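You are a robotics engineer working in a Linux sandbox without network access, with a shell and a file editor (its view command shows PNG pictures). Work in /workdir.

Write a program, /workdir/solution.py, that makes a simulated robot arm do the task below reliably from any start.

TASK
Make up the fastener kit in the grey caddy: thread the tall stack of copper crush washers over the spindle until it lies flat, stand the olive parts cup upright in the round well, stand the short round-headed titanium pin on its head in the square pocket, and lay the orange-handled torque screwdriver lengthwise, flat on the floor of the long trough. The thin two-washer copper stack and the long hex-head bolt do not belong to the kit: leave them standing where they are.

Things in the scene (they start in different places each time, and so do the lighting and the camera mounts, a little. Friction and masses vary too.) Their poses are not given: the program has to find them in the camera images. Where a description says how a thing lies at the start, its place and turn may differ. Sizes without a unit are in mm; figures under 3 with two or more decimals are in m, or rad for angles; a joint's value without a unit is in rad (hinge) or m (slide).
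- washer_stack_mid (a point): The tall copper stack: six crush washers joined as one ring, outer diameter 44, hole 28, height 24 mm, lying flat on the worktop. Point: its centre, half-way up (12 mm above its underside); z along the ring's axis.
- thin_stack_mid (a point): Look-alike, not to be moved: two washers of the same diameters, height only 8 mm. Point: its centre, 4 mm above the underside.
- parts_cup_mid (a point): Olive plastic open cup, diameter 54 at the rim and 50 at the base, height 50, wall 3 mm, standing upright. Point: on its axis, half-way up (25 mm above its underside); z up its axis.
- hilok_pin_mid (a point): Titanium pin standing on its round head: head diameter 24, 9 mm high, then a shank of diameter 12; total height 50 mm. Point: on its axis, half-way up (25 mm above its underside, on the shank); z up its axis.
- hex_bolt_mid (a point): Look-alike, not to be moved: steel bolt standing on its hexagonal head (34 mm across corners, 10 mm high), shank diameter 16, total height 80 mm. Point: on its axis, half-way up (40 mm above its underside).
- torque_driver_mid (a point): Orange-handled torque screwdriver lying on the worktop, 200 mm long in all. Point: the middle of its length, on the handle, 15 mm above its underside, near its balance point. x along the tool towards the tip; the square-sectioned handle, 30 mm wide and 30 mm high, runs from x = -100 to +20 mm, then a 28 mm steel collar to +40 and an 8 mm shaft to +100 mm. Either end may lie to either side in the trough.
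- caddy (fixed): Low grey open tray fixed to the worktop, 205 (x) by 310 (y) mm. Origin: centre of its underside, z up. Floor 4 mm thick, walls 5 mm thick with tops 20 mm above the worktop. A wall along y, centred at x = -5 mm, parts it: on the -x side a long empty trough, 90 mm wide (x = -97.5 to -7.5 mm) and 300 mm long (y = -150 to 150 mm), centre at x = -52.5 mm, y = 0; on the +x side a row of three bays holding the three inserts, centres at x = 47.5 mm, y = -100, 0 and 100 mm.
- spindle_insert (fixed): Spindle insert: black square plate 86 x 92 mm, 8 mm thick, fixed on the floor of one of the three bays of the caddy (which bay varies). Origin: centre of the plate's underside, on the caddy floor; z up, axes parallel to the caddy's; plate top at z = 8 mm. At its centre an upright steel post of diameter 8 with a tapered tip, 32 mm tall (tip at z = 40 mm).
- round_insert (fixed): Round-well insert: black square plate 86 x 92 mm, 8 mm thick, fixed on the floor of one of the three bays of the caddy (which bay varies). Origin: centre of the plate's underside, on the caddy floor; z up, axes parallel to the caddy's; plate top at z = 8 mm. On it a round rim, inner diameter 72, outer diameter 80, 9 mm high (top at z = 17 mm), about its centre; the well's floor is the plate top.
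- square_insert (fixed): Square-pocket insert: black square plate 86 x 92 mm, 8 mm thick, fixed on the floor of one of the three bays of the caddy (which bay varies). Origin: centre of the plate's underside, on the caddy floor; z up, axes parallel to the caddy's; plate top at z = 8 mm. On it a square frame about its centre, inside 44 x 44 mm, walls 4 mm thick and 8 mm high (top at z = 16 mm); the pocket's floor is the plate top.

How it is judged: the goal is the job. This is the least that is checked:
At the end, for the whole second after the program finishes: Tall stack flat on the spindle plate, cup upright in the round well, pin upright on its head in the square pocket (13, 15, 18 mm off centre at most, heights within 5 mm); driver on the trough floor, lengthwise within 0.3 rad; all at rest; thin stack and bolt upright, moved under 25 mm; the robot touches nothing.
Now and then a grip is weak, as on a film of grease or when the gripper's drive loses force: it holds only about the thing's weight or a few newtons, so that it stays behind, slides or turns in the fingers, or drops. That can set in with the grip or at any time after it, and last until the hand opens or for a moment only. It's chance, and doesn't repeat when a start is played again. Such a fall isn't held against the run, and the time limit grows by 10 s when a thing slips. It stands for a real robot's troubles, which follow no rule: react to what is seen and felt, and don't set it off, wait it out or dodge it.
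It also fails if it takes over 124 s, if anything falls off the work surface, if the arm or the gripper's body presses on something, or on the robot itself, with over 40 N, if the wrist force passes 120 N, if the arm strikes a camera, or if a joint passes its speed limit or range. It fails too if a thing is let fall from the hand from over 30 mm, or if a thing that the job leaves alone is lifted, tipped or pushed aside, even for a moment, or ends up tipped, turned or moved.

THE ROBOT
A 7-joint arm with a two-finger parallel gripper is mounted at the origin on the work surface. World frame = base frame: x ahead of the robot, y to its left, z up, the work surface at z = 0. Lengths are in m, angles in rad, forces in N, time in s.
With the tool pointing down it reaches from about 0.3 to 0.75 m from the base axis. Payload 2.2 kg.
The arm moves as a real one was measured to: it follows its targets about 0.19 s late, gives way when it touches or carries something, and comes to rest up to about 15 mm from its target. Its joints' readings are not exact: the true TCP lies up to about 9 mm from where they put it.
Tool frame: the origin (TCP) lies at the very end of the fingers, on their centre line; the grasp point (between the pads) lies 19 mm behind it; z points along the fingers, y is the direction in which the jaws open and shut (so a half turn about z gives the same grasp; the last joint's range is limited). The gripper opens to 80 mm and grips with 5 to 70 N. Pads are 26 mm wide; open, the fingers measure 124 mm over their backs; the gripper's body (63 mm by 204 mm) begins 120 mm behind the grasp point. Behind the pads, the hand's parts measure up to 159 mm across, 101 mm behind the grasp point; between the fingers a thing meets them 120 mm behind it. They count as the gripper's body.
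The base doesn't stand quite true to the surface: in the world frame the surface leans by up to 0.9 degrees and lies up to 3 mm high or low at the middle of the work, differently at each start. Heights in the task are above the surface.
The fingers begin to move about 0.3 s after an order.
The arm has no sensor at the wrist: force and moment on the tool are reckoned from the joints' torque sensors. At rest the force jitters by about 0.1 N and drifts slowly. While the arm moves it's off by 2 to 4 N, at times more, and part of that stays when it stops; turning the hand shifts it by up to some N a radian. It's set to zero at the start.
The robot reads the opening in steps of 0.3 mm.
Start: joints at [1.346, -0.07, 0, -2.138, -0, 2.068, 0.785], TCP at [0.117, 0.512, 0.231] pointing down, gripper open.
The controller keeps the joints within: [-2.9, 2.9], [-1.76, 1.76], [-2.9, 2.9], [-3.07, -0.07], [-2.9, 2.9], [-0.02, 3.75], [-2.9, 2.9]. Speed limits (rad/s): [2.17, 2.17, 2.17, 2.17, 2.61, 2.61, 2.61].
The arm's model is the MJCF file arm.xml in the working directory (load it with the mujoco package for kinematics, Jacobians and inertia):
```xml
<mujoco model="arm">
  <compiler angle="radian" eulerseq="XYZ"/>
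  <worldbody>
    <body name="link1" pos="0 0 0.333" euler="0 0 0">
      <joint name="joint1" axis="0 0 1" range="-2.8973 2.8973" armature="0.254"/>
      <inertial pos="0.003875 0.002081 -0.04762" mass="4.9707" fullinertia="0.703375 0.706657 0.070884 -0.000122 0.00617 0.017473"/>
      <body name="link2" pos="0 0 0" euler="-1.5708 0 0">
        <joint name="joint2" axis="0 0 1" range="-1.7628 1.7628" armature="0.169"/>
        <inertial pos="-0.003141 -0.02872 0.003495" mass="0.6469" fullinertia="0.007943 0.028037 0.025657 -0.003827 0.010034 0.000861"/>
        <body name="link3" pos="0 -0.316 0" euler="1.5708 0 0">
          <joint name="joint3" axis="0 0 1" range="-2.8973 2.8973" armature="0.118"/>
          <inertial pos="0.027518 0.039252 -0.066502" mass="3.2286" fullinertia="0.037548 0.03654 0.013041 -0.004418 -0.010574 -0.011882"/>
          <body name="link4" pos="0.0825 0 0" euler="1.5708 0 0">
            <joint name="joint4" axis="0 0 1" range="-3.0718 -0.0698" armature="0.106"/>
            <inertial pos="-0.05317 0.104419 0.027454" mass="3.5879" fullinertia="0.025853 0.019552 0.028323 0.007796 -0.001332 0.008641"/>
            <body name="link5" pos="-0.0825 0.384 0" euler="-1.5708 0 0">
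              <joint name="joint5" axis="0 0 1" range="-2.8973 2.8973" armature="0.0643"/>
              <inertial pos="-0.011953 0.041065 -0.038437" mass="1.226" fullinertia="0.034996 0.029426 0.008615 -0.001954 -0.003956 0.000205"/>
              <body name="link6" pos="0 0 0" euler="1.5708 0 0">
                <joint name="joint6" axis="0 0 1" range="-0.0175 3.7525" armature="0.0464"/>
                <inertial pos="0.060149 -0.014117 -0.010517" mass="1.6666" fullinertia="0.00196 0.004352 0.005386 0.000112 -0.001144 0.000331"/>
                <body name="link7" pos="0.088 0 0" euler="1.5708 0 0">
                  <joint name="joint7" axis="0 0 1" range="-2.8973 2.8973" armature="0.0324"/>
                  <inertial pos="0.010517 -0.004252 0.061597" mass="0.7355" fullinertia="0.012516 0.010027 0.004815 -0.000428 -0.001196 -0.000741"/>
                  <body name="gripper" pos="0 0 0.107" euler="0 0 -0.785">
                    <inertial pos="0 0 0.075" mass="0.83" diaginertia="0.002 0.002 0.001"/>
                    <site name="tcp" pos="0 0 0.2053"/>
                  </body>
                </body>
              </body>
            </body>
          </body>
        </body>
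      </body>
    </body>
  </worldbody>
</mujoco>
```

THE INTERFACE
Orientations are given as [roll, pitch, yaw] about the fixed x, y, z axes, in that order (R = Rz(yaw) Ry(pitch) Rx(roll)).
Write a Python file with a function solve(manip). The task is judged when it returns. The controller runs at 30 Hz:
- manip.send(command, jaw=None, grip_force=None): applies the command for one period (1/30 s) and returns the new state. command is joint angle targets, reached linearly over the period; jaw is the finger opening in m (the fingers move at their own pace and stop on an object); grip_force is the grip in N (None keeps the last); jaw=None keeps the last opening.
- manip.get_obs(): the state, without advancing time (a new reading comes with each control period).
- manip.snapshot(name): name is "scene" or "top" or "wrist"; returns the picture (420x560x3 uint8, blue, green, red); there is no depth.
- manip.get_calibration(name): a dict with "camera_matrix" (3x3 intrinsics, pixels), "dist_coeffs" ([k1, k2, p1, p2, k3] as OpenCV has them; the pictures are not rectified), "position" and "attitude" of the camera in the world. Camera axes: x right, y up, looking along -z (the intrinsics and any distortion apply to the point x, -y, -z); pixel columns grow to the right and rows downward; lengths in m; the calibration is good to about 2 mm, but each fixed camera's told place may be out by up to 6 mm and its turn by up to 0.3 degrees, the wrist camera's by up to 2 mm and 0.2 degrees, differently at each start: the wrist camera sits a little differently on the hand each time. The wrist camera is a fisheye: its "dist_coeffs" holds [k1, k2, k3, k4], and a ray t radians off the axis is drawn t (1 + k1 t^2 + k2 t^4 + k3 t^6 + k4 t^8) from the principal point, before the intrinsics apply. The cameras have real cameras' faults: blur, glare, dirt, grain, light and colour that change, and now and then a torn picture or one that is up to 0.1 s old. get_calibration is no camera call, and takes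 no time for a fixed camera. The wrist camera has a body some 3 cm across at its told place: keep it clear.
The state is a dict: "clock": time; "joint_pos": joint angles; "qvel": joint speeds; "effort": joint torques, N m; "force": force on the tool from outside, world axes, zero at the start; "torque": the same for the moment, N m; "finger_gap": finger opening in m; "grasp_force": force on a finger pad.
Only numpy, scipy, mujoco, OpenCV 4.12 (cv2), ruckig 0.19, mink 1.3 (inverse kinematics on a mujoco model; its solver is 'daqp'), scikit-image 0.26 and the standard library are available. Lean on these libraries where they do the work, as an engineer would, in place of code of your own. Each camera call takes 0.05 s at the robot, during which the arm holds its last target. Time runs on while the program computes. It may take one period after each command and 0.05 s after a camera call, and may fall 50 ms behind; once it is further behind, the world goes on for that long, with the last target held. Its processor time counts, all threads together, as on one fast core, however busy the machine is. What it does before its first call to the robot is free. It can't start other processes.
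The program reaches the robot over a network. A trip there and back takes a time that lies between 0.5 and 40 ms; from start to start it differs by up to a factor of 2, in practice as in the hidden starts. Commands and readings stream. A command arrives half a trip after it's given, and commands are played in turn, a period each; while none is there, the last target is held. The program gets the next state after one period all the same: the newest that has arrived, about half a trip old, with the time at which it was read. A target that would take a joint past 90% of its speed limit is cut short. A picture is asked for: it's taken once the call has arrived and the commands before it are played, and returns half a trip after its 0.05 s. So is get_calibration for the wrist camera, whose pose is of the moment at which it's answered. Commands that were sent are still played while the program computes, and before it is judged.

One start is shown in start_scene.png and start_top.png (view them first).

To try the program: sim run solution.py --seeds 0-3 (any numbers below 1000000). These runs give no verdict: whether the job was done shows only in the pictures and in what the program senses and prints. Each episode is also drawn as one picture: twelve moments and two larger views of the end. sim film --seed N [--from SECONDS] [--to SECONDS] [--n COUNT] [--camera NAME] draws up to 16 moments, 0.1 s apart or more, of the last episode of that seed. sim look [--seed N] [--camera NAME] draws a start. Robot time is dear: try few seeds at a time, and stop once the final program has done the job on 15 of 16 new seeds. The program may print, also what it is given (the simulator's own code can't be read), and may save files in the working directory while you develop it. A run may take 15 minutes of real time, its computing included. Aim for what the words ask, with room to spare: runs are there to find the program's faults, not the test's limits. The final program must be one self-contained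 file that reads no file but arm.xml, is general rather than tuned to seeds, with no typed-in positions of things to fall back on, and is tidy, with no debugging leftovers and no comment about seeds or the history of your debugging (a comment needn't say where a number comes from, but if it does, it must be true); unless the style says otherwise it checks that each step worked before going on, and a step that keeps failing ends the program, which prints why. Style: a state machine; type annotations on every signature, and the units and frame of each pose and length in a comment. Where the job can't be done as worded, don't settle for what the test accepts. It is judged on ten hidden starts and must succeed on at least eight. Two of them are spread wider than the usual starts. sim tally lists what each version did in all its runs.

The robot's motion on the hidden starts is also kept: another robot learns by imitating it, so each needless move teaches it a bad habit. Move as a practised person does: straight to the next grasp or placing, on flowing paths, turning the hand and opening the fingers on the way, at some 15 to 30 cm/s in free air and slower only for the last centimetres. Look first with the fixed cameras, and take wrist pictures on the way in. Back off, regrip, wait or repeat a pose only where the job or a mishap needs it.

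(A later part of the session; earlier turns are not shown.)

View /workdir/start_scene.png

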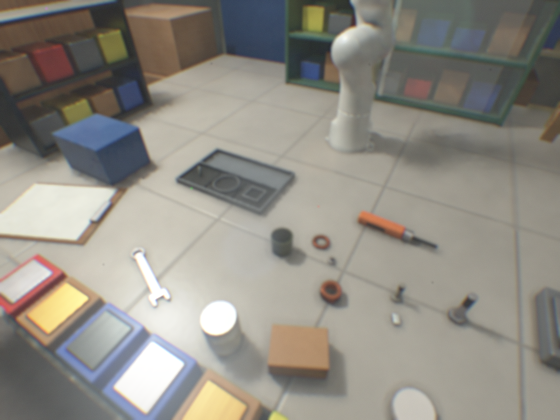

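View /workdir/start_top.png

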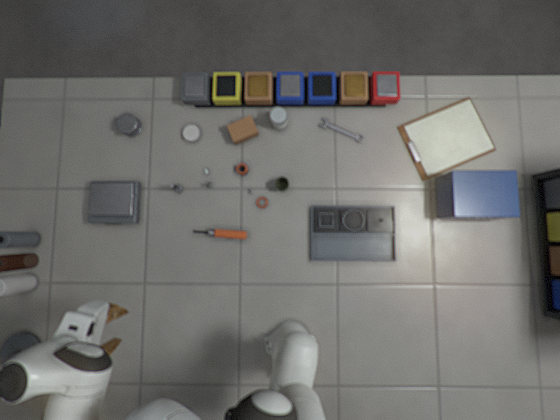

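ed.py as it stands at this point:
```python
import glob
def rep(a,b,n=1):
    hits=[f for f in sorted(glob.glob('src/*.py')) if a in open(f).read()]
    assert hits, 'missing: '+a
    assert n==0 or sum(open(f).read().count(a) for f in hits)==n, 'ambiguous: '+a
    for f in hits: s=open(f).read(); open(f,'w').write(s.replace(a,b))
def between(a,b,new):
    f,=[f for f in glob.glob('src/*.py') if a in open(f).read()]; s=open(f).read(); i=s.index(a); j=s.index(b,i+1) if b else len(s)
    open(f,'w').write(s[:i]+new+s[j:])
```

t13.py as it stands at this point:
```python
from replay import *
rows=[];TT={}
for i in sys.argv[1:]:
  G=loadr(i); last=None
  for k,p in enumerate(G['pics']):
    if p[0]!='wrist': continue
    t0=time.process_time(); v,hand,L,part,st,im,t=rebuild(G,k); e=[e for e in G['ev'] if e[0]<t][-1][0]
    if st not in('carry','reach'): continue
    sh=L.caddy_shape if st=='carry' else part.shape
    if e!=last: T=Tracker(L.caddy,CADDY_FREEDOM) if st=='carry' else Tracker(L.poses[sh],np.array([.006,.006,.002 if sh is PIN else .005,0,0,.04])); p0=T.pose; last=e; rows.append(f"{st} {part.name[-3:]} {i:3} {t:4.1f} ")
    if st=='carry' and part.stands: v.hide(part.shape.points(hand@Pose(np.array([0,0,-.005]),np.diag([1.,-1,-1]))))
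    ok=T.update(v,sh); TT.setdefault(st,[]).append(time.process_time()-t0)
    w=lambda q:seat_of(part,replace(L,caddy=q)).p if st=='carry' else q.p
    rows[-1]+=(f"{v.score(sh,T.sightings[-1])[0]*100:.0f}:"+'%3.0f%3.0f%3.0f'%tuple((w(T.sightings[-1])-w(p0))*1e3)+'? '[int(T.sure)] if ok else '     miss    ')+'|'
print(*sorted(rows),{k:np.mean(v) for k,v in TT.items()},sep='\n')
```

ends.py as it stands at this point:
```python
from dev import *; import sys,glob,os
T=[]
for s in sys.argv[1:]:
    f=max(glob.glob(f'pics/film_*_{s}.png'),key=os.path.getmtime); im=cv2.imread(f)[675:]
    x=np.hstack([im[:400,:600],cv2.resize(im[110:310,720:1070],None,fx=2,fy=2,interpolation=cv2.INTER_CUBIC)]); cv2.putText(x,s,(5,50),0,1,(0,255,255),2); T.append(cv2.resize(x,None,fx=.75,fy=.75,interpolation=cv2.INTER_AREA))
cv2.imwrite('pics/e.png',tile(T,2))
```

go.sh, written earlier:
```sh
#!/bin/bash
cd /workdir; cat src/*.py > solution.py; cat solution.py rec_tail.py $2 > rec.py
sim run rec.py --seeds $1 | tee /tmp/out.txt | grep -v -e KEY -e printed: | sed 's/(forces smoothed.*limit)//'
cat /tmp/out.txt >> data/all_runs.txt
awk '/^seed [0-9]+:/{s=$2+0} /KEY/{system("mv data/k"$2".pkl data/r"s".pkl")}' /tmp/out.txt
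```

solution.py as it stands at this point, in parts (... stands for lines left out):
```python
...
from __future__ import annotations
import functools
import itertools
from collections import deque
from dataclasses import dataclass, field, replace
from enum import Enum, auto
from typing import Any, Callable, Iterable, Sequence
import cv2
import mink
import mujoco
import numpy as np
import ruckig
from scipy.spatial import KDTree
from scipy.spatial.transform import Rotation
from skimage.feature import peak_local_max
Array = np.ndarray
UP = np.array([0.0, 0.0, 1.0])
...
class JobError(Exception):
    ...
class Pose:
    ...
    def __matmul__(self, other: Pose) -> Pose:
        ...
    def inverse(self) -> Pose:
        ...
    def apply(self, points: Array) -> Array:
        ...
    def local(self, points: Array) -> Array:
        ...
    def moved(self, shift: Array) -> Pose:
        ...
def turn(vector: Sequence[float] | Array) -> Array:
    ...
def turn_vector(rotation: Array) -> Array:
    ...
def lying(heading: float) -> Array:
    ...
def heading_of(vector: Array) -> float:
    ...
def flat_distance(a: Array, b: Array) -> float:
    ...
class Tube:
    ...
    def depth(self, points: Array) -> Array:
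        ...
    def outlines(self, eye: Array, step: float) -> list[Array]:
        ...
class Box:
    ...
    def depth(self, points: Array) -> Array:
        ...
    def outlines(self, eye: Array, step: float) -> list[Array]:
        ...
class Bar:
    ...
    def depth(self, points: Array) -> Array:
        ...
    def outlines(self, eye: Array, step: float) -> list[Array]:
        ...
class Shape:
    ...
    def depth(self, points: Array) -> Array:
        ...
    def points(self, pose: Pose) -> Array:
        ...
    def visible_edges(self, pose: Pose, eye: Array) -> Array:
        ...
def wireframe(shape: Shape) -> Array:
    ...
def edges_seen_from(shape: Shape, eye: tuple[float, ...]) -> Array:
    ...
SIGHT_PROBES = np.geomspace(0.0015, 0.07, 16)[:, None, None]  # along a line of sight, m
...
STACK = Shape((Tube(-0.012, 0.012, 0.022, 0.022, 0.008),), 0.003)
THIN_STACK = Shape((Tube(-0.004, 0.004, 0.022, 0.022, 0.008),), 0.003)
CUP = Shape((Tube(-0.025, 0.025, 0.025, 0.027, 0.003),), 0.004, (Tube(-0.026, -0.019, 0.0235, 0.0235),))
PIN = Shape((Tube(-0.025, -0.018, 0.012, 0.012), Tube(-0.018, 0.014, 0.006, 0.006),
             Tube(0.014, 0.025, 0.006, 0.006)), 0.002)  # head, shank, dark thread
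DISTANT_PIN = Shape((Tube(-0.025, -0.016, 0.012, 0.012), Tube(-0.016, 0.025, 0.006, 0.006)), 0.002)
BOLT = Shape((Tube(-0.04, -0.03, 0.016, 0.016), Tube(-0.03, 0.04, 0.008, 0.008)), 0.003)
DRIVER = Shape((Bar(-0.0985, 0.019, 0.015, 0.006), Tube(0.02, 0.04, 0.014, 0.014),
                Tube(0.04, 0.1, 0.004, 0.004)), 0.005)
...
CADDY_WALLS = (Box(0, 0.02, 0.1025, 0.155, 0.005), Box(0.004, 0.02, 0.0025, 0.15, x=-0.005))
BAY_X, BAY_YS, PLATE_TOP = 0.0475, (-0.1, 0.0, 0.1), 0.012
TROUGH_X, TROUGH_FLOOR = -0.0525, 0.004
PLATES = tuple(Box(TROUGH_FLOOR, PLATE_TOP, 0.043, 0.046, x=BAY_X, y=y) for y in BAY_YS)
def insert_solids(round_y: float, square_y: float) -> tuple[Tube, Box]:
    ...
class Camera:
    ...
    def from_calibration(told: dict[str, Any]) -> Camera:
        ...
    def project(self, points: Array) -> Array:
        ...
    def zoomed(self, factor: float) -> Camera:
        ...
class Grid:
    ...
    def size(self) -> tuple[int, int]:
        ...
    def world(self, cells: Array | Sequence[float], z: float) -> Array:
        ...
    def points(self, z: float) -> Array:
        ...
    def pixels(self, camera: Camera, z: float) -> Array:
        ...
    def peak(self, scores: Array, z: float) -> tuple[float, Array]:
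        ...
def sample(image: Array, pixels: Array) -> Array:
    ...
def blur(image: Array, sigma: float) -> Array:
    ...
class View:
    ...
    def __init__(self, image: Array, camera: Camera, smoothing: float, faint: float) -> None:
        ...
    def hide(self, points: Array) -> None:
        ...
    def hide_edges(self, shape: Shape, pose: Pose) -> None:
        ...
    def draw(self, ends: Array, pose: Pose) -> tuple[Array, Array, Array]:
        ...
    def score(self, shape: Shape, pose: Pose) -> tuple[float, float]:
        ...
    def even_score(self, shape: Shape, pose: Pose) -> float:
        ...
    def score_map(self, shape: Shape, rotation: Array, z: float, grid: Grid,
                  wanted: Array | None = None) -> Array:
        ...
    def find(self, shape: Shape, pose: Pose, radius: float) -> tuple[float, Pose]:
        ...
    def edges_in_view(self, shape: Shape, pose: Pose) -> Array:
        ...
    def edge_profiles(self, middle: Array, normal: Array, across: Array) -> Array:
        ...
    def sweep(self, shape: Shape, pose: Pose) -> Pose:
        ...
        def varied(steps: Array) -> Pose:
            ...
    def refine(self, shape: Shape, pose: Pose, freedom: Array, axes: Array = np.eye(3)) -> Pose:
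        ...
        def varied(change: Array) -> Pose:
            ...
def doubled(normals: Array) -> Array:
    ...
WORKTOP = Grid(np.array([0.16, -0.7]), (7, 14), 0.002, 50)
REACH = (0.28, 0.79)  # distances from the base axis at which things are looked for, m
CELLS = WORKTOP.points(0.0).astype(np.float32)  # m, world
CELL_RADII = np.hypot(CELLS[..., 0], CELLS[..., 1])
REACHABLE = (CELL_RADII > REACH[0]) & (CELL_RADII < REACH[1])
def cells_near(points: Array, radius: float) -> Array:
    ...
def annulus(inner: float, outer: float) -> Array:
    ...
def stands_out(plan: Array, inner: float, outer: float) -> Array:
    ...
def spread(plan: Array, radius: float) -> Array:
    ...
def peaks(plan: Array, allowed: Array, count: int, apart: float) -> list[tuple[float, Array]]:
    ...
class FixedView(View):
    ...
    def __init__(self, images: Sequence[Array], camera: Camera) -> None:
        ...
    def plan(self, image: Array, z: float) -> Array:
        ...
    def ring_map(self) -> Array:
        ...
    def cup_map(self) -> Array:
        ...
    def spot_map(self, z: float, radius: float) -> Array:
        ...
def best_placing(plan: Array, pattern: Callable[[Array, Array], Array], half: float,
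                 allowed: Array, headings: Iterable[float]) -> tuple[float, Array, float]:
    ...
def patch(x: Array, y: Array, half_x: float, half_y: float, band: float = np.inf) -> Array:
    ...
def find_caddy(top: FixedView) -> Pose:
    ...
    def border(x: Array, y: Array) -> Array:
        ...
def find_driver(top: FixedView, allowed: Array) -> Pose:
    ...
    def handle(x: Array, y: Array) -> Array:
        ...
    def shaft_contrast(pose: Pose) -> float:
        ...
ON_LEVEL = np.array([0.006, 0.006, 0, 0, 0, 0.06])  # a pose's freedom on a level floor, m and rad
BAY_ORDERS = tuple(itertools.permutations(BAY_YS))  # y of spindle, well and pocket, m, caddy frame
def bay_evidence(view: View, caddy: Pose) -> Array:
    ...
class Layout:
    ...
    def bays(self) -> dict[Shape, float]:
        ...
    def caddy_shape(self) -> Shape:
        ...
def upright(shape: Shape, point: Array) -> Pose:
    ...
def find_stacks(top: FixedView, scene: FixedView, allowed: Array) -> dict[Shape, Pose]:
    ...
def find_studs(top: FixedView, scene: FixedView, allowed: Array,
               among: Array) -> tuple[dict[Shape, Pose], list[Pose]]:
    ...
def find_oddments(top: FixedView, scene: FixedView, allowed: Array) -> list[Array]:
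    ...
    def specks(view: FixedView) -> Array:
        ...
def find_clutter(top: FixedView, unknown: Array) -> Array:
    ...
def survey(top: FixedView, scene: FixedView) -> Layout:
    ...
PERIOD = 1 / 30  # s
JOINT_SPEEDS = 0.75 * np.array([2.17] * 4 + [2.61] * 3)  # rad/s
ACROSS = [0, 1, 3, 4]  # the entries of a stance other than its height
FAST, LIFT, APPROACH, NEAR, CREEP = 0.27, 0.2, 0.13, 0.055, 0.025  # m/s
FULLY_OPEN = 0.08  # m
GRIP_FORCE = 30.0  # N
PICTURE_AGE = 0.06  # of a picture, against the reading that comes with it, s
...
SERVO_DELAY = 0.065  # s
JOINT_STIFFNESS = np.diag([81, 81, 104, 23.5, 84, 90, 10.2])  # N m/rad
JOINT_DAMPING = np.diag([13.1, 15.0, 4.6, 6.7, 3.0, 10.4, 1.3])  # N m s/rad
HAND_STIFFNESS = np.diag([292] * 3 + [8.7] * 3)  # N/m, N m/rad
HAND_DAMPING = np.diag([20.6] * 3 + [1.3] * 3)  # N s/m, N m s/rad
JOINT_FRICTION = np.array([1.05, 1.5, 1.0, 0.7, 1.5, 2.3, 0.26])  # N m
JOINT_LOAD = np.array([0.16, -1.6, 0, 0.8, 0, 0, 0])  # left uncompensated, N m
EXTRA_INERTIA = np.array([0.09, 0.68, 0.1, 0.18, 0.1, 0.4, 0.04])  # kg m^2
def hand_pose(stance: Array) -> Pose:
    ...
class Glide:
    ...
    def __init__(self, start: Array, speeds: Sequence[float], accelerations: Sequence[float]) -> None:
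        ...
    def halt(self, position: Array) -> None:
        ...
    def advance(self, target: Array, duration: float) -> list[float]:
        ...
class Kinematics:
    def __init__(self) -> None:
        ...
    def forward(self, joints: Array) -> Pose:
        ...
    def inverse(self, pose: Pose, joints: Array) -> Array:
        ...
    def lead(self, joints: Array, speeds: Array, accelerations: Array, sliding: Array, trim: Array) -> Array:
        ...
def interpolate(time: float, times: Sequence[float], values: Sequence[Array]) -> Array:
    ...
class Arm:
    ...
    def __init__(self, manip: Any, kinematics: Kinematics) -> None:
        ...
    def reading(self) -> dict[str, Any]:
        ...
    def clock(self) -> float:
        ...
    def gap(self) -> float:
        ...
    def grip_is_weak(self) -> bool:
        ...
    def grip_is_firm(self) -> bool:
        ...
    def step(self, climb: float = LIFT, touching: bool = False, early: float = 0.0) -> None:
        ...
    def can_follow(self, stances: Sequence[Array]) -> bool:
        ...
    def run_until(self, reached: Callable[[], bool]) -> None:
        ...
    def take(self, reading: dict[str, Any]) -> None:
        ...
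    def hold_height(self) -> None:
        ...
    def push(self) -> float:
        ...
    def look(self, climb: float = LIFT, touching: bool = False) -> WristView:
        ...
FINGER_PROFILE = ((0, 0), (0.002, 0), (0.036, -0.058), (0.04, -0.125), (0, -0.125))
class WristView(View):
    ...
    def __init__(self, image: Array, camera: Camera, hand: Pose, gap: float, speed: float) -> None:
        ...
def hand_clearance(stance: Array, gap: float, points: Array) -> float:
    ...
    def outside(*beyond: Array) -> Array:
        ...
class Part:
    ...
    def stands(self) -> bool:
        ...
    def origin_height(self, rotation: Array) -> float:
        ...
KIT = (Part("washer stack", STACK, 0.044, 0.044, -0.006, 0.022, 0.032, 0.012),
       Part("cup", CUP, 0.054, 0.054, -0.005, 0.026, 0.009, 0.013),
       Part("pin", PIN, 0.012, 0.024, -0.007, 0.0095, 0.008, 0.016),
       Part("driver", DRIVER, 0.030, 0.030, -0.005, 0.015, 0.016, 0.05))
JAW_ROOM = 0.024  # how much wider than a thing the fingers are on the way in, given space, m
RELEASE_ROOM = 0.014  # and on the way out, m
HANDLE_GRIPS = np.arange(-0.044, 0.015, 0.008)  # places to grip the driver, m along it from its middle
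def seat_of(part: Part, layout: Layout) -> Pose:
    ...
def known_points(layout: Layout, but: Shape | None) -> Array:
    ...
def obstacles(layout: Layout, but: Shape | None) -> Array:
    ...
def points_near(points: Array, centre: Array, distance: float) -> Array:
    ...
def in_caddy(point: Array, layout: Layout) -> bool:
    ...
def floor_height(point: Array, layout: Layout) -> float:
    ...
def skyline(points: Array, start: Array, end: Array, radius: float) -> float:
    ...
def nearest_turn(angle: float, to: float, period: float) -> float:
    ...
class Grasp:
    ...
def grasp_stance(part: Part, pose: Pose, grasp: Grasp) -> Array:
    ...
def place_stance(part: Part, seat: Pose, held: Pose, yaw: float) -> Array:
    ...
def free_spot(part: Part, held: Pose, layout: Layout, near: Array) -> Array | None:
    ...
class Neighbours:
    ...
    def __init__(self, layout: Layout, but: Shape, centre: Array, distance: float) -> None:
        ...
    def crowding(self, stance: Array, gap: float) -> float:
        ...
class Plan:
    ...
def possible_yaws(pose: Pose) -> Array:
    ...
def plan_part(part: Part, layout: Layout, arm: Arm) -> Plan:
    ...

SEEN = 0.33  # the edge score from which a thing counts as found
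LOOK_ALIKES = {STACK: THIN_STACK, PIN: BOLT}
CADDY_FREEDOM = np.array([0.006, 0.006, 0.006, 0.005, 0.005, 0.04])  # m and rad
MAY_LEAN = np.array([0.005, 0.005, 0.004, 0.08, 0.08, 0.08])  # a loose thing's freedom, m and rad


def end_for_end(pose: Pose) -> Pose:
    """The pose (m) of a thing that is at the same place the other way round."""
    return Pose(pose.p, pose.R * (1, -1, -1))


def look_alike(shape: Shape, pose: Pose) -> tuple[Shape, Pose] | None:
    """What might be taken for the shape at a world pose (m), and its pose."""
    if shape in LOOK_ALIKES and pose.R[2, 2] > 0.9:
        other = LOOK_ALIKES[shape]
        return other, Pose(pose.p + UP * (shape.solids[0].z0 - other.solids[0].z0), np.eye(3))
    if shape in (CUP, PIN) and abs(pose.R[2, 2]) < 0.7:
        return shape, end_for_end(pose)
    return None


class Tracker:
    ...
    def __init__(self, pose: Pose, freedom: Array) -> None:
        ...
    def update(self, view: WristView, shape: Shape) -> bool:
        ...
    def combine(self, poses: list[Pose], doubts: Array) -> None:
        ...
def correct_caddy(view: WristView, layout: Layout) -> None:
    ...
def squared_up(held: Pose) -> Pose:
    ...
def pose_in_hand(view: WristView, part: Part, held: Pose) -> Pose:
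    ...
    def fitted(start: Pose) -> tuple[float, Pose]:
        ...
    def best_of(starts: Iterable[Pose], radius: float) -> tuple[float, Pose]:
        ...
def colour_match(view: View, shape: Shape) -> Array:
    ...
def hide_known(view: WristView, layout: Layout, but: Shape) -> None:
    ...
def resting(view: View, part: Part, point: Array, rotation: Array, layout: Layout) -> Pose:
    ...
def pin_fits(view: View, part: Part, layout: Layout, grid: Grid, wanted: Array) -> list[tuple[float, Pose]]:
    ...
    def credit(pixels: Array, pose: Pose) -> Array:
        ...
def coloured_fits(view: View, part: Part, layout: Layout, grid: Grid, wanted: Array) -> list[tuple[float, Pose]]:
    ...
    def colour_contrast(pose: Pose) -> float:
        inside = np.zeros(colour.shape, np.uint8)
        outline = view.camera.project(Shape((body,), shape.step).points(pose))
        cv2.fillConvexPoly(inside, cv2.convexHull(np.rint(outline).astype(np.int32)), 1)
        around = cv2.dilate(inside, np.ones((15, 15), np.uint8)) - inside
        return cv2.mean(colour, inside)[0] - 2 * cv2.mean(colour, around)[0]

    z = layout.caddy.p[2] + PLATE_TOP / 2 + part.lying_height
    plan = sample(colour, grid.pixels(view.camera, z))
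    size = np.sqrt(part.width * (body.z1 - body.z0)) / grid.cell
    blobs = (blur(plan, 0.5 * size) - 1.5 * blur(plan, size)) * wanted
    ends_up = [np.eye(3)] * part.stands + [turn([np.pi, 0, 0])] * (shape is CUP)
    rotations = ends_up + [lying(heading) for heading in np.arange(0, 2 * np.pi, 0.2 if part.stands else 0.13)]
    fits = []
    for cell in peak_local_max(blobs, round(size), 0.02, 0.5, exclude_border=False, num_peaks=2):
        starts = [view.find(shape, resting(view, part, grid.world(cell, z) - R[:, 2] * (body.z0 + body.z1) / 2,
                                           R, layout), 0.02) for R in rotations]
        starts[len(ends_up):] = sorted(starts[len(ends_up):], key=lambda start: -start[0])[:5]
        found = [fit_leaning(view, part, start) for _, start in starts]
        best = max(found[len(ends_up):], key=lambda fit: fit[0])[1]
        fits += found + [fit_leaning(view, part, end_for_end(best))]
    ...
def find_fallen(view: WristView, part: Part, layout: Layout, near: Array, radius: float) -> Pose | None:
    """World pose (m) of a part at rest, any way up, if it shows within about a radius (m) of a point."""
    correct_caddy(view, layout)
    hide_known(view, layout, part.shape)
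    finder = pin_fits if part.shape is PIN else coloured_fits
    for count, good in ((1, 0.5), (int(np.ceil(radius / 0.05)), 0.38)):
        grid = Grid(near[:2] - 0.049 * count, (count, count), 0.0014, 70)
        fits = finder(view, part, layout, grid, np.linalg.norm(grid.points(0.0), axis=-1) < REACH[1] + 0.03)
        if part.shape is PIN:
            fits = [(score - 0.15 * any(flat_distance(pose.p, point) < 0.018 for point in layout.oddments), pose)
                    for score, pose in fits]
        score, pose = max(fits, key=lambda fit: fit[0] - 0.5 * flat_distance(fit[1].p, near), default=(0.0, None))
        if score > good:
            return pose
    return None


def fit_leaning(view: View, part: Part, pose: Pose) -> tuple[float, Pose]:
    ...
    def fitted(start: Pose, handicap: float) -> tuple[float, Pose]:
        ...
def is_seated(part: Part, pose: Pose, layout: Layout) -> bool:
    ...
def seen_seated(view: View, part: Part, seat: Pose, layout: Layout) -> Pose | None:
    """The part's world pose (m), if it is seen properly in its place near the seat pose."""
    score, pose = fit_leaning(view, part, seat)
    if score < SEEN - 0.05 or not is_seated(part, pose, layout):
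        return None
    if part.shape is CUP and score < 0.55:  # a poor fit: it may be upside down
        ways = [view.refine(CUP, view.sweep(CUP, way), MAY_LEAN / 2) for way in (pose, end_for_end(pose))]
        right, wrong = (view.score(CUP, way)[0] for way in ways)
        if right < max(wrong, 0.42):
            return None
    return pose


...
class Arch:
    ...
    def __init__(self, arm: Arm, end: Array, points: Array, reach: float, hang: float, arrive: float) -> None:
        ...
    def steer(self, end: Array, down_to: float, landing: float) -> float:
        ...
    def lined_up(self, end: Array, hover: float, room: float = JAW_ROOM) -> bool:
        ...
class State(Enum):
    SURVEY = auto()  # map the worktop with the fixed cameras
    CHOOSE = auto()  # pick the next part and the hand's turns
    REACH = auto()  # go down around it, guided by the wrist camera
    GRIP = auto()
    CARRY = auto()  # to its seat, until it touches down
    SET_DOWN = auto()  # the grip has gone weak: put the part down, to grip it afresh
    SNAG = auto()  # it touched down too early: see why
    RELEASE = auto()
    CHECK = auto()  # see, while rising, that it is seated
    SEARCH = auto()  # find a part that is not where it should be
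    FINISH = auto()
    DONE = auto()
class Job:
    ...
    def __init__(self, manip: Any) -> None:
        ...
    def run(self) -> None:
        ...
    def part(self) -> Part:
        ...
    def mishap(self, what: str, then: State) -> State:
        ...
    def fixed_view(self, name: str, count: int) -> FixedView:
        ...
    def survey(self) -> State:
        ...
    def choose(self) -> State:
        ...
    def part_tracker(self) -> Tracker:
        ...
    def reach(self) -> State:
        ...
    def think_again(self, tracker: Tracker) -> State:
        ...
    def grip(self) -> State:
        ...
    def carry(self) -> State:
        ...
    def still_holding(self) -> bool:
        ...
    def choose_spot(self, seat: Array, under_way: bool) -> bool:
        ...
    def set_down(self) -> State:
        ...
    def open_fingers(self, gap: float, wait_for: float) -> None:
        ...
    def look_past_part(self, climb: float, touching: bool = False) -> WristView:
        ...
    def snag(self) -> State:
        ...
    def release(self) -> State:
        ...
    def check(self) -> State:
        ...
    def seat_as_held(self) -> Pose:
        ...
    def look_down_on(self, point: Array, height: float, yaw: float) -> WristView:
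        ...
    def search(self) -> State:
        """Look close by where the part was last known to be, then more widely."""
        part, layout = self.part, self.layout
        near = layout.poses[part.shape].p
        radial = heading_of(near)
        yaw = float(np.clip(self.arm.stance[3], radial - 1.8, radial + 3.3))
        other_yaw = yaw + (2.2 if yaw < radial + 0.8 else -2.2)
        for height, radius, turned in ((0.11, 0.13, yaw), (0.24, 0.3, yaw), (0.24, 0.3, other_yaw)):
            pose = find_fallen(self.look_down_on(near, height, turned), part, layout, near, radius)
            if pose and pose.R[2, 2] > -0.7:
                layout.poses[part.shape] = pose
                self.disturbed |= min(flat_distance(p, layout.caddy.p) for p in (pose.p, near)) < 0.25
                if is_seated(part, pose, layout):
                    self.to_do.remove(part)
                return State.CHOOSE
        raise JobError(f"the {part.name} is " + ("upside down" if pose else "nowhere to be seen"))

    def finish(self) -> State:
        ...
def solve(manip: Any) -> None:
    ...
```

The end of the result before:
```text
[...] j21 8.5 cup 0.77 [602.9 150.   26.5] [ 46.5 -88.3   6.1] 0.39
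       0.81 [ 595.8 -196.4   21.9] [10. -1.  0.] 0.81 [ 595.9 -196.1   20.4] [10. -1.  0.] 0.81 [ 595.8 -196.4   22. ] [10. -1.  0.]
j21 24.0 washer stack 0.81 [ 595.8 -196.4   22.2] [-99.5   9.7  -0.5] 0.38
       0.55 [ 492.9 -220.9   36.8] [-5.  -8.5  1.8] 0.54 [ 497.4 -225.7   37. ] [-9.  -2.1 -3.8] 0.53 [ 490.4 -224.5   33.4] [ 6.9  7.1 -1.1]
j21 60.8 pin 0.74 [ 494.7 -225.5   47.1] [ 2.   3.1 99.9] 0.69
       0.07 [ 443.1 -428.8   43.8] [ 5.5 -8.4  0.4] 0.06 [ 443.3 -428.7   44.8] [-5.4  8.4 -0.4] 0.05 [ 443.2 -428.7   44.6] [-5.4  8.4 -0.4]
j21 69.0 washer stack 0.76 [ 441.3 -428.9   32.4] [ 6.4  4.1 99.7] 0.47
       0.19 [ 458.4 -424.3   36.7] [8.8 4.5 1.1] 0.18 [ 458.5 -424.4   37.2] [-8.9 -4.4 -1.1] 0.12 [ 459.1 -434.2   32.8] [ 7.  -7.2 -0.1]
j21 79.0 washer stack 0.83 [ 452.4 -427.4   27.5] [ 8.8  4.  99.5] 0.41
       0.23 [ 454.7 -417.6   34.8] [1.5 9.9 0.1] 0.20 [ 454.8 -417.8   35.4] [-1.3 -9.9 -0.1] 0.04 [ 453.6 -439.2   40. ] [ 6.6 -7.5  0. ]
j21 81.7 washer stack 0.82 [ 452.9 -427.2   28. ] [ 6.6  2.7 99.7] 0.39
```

```bash
cd /workdir && export OPENBLAS_NUM_THREADS=1; python - <<'E'
from ed import *
between('def end_for_end(','def look_alike(','''def end_for_end(shape: Shape, pose: Pose) -> Pose:
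    """The shape's world pose (m) with its body at the same place, but the other way round."""
    handle = DRIVER.solids[0]
    return pose @ Pose(UP * (handle.z0 + handle.z1) * (shape is DRIVER), np.diag([1.0, -1.0, -1.0]))


''')
rep('end_for_end(best)','end_for_end(shape, best)'); rep('return shape, end_for_end(pose)','return shape, end_for_end(shape, pose)'); rep('(pose, end_for_end(pose))','(pose, end_for_end(CUP, pose))')
rep('if shape in (CUP, PIN) and abs','if shape in (CUP, PIN, DRIVER) and abs')
rep('0.05)), 0.38))','0.05)), 0.34))')
rep('''            if pose and pose.R[2, 2] > -0.7:
''','''            if pose and flat_distance(pose.p, near) > 0.1:  # seen from afar: make sure on the way to it
                pose = find_fallen(self.look_down_on(pose.p, 0.11, turned), part, layout, pose.p, 0.05)
            if pose and pose.R[2, 2] > -0.7:
''')
E
python replay.py j20 j6| grep driver; python t13.py 2 4 5 h9 h10 h11 h12 h13 h14 h15 h16 i3 i10 i14 i17 | grep -e miss -e np.fl; ./go.sh 6,20,22 f1.py; sim tally | tail -2; python ends.py 6 20 22
```

View /workdir/pics/e.png

```text
j20 25.6 driver 0.82 [394.6  51.   17.5] [69.9 71.3  4.9] 0.56
j6 6.9 driver 0.55 [386.  152.3  13. ] [  7.2 -99.3  -9.2] 0.52
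reach pin 2   12.3      miss    |50: -1 -7  2?|56: -2 -6  3 |56: -2 -5  3 |
reach pin 5   10.8      miss    |42:  6 -3  2?|52:  6 -1  3 |54:  7  1  2 |
reach pin h10 11.8      miss    |44:  3 -2  2?|53:  3  0  3 |60:  2  2  2 |
reach pin h16 14.9      miss    |43: 14 -4  1?|48: 14 -4  2 |50: 13 -2  3 |47: 13 -2  4 |
reach pin h9  16.8      miss    |52:  1 -4  0?|53:  0 -3  1 |57: -0 -2 -1 |
reach pin i3  11.6      miss    |42:  7  1  2?|50:  6 -2  3 |58:  4 -0  3 |
{'reach': np.float64(0.02935047052521012), 'carry': np.float64(0.057236666423236625)}
seed 6: ran (77.84 s, 4.76 s of it while the program computed)
  peaks : {'wrist_N': 17.58, 'joint_speed': 0.42}
    5.4 s: the driver is held too weakly
    35.0 s: the pin is held too weakly
    49.1 s: the pin could not be lined up with
    62.7 s: the pin could not be lined up with
    The kit is complete.
seed 20: ran (99.44 s, 9.82 s of it while the program computed)
  peaks : {'wrist_N': 11.18, 'joint_speed': 0.51}
    14.6 s: the cup is held too weakly
    26.3 s: the driver is held too weakly
    41.5 s: the pin is held too weakly
    54.7 s: the pin could not be lined up with
    68.8 s: the pin could not be lined up with
    83.8 s: the pin could not be lined up with
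    90.9 s: the pin is not where it was thought to be
    98.0 s: the pin is not where it was thought to be
    Stopped: the pin keeps failing; last, it is not where it was thought to be.
seed 22: ran (53.0 s, 3.6 s of it while the program computed)
  peaks : {'wrist_N': 7.29, 'joint_speed': 0.43}
    6.7 s: the driver slipped from the fingers
    27.6 s: the pin slipped from the fingers
    The kit is complete.
seed 6 drawn, picture: /workdir/pics/film_54_6.png
seed 20 drawn, picture: /workdir/pics/film_54_20.png
seed 22 drawn, picture: /workdir/pics/film_54_22.png
3 run
version 14, rec.py: 3 runs, on seeds 6,20,22; peak wrist force 18 N, highest fall 96 mm, largest shift of a thing to be left alone 1 mm
The program as it stands hasn't run.
```

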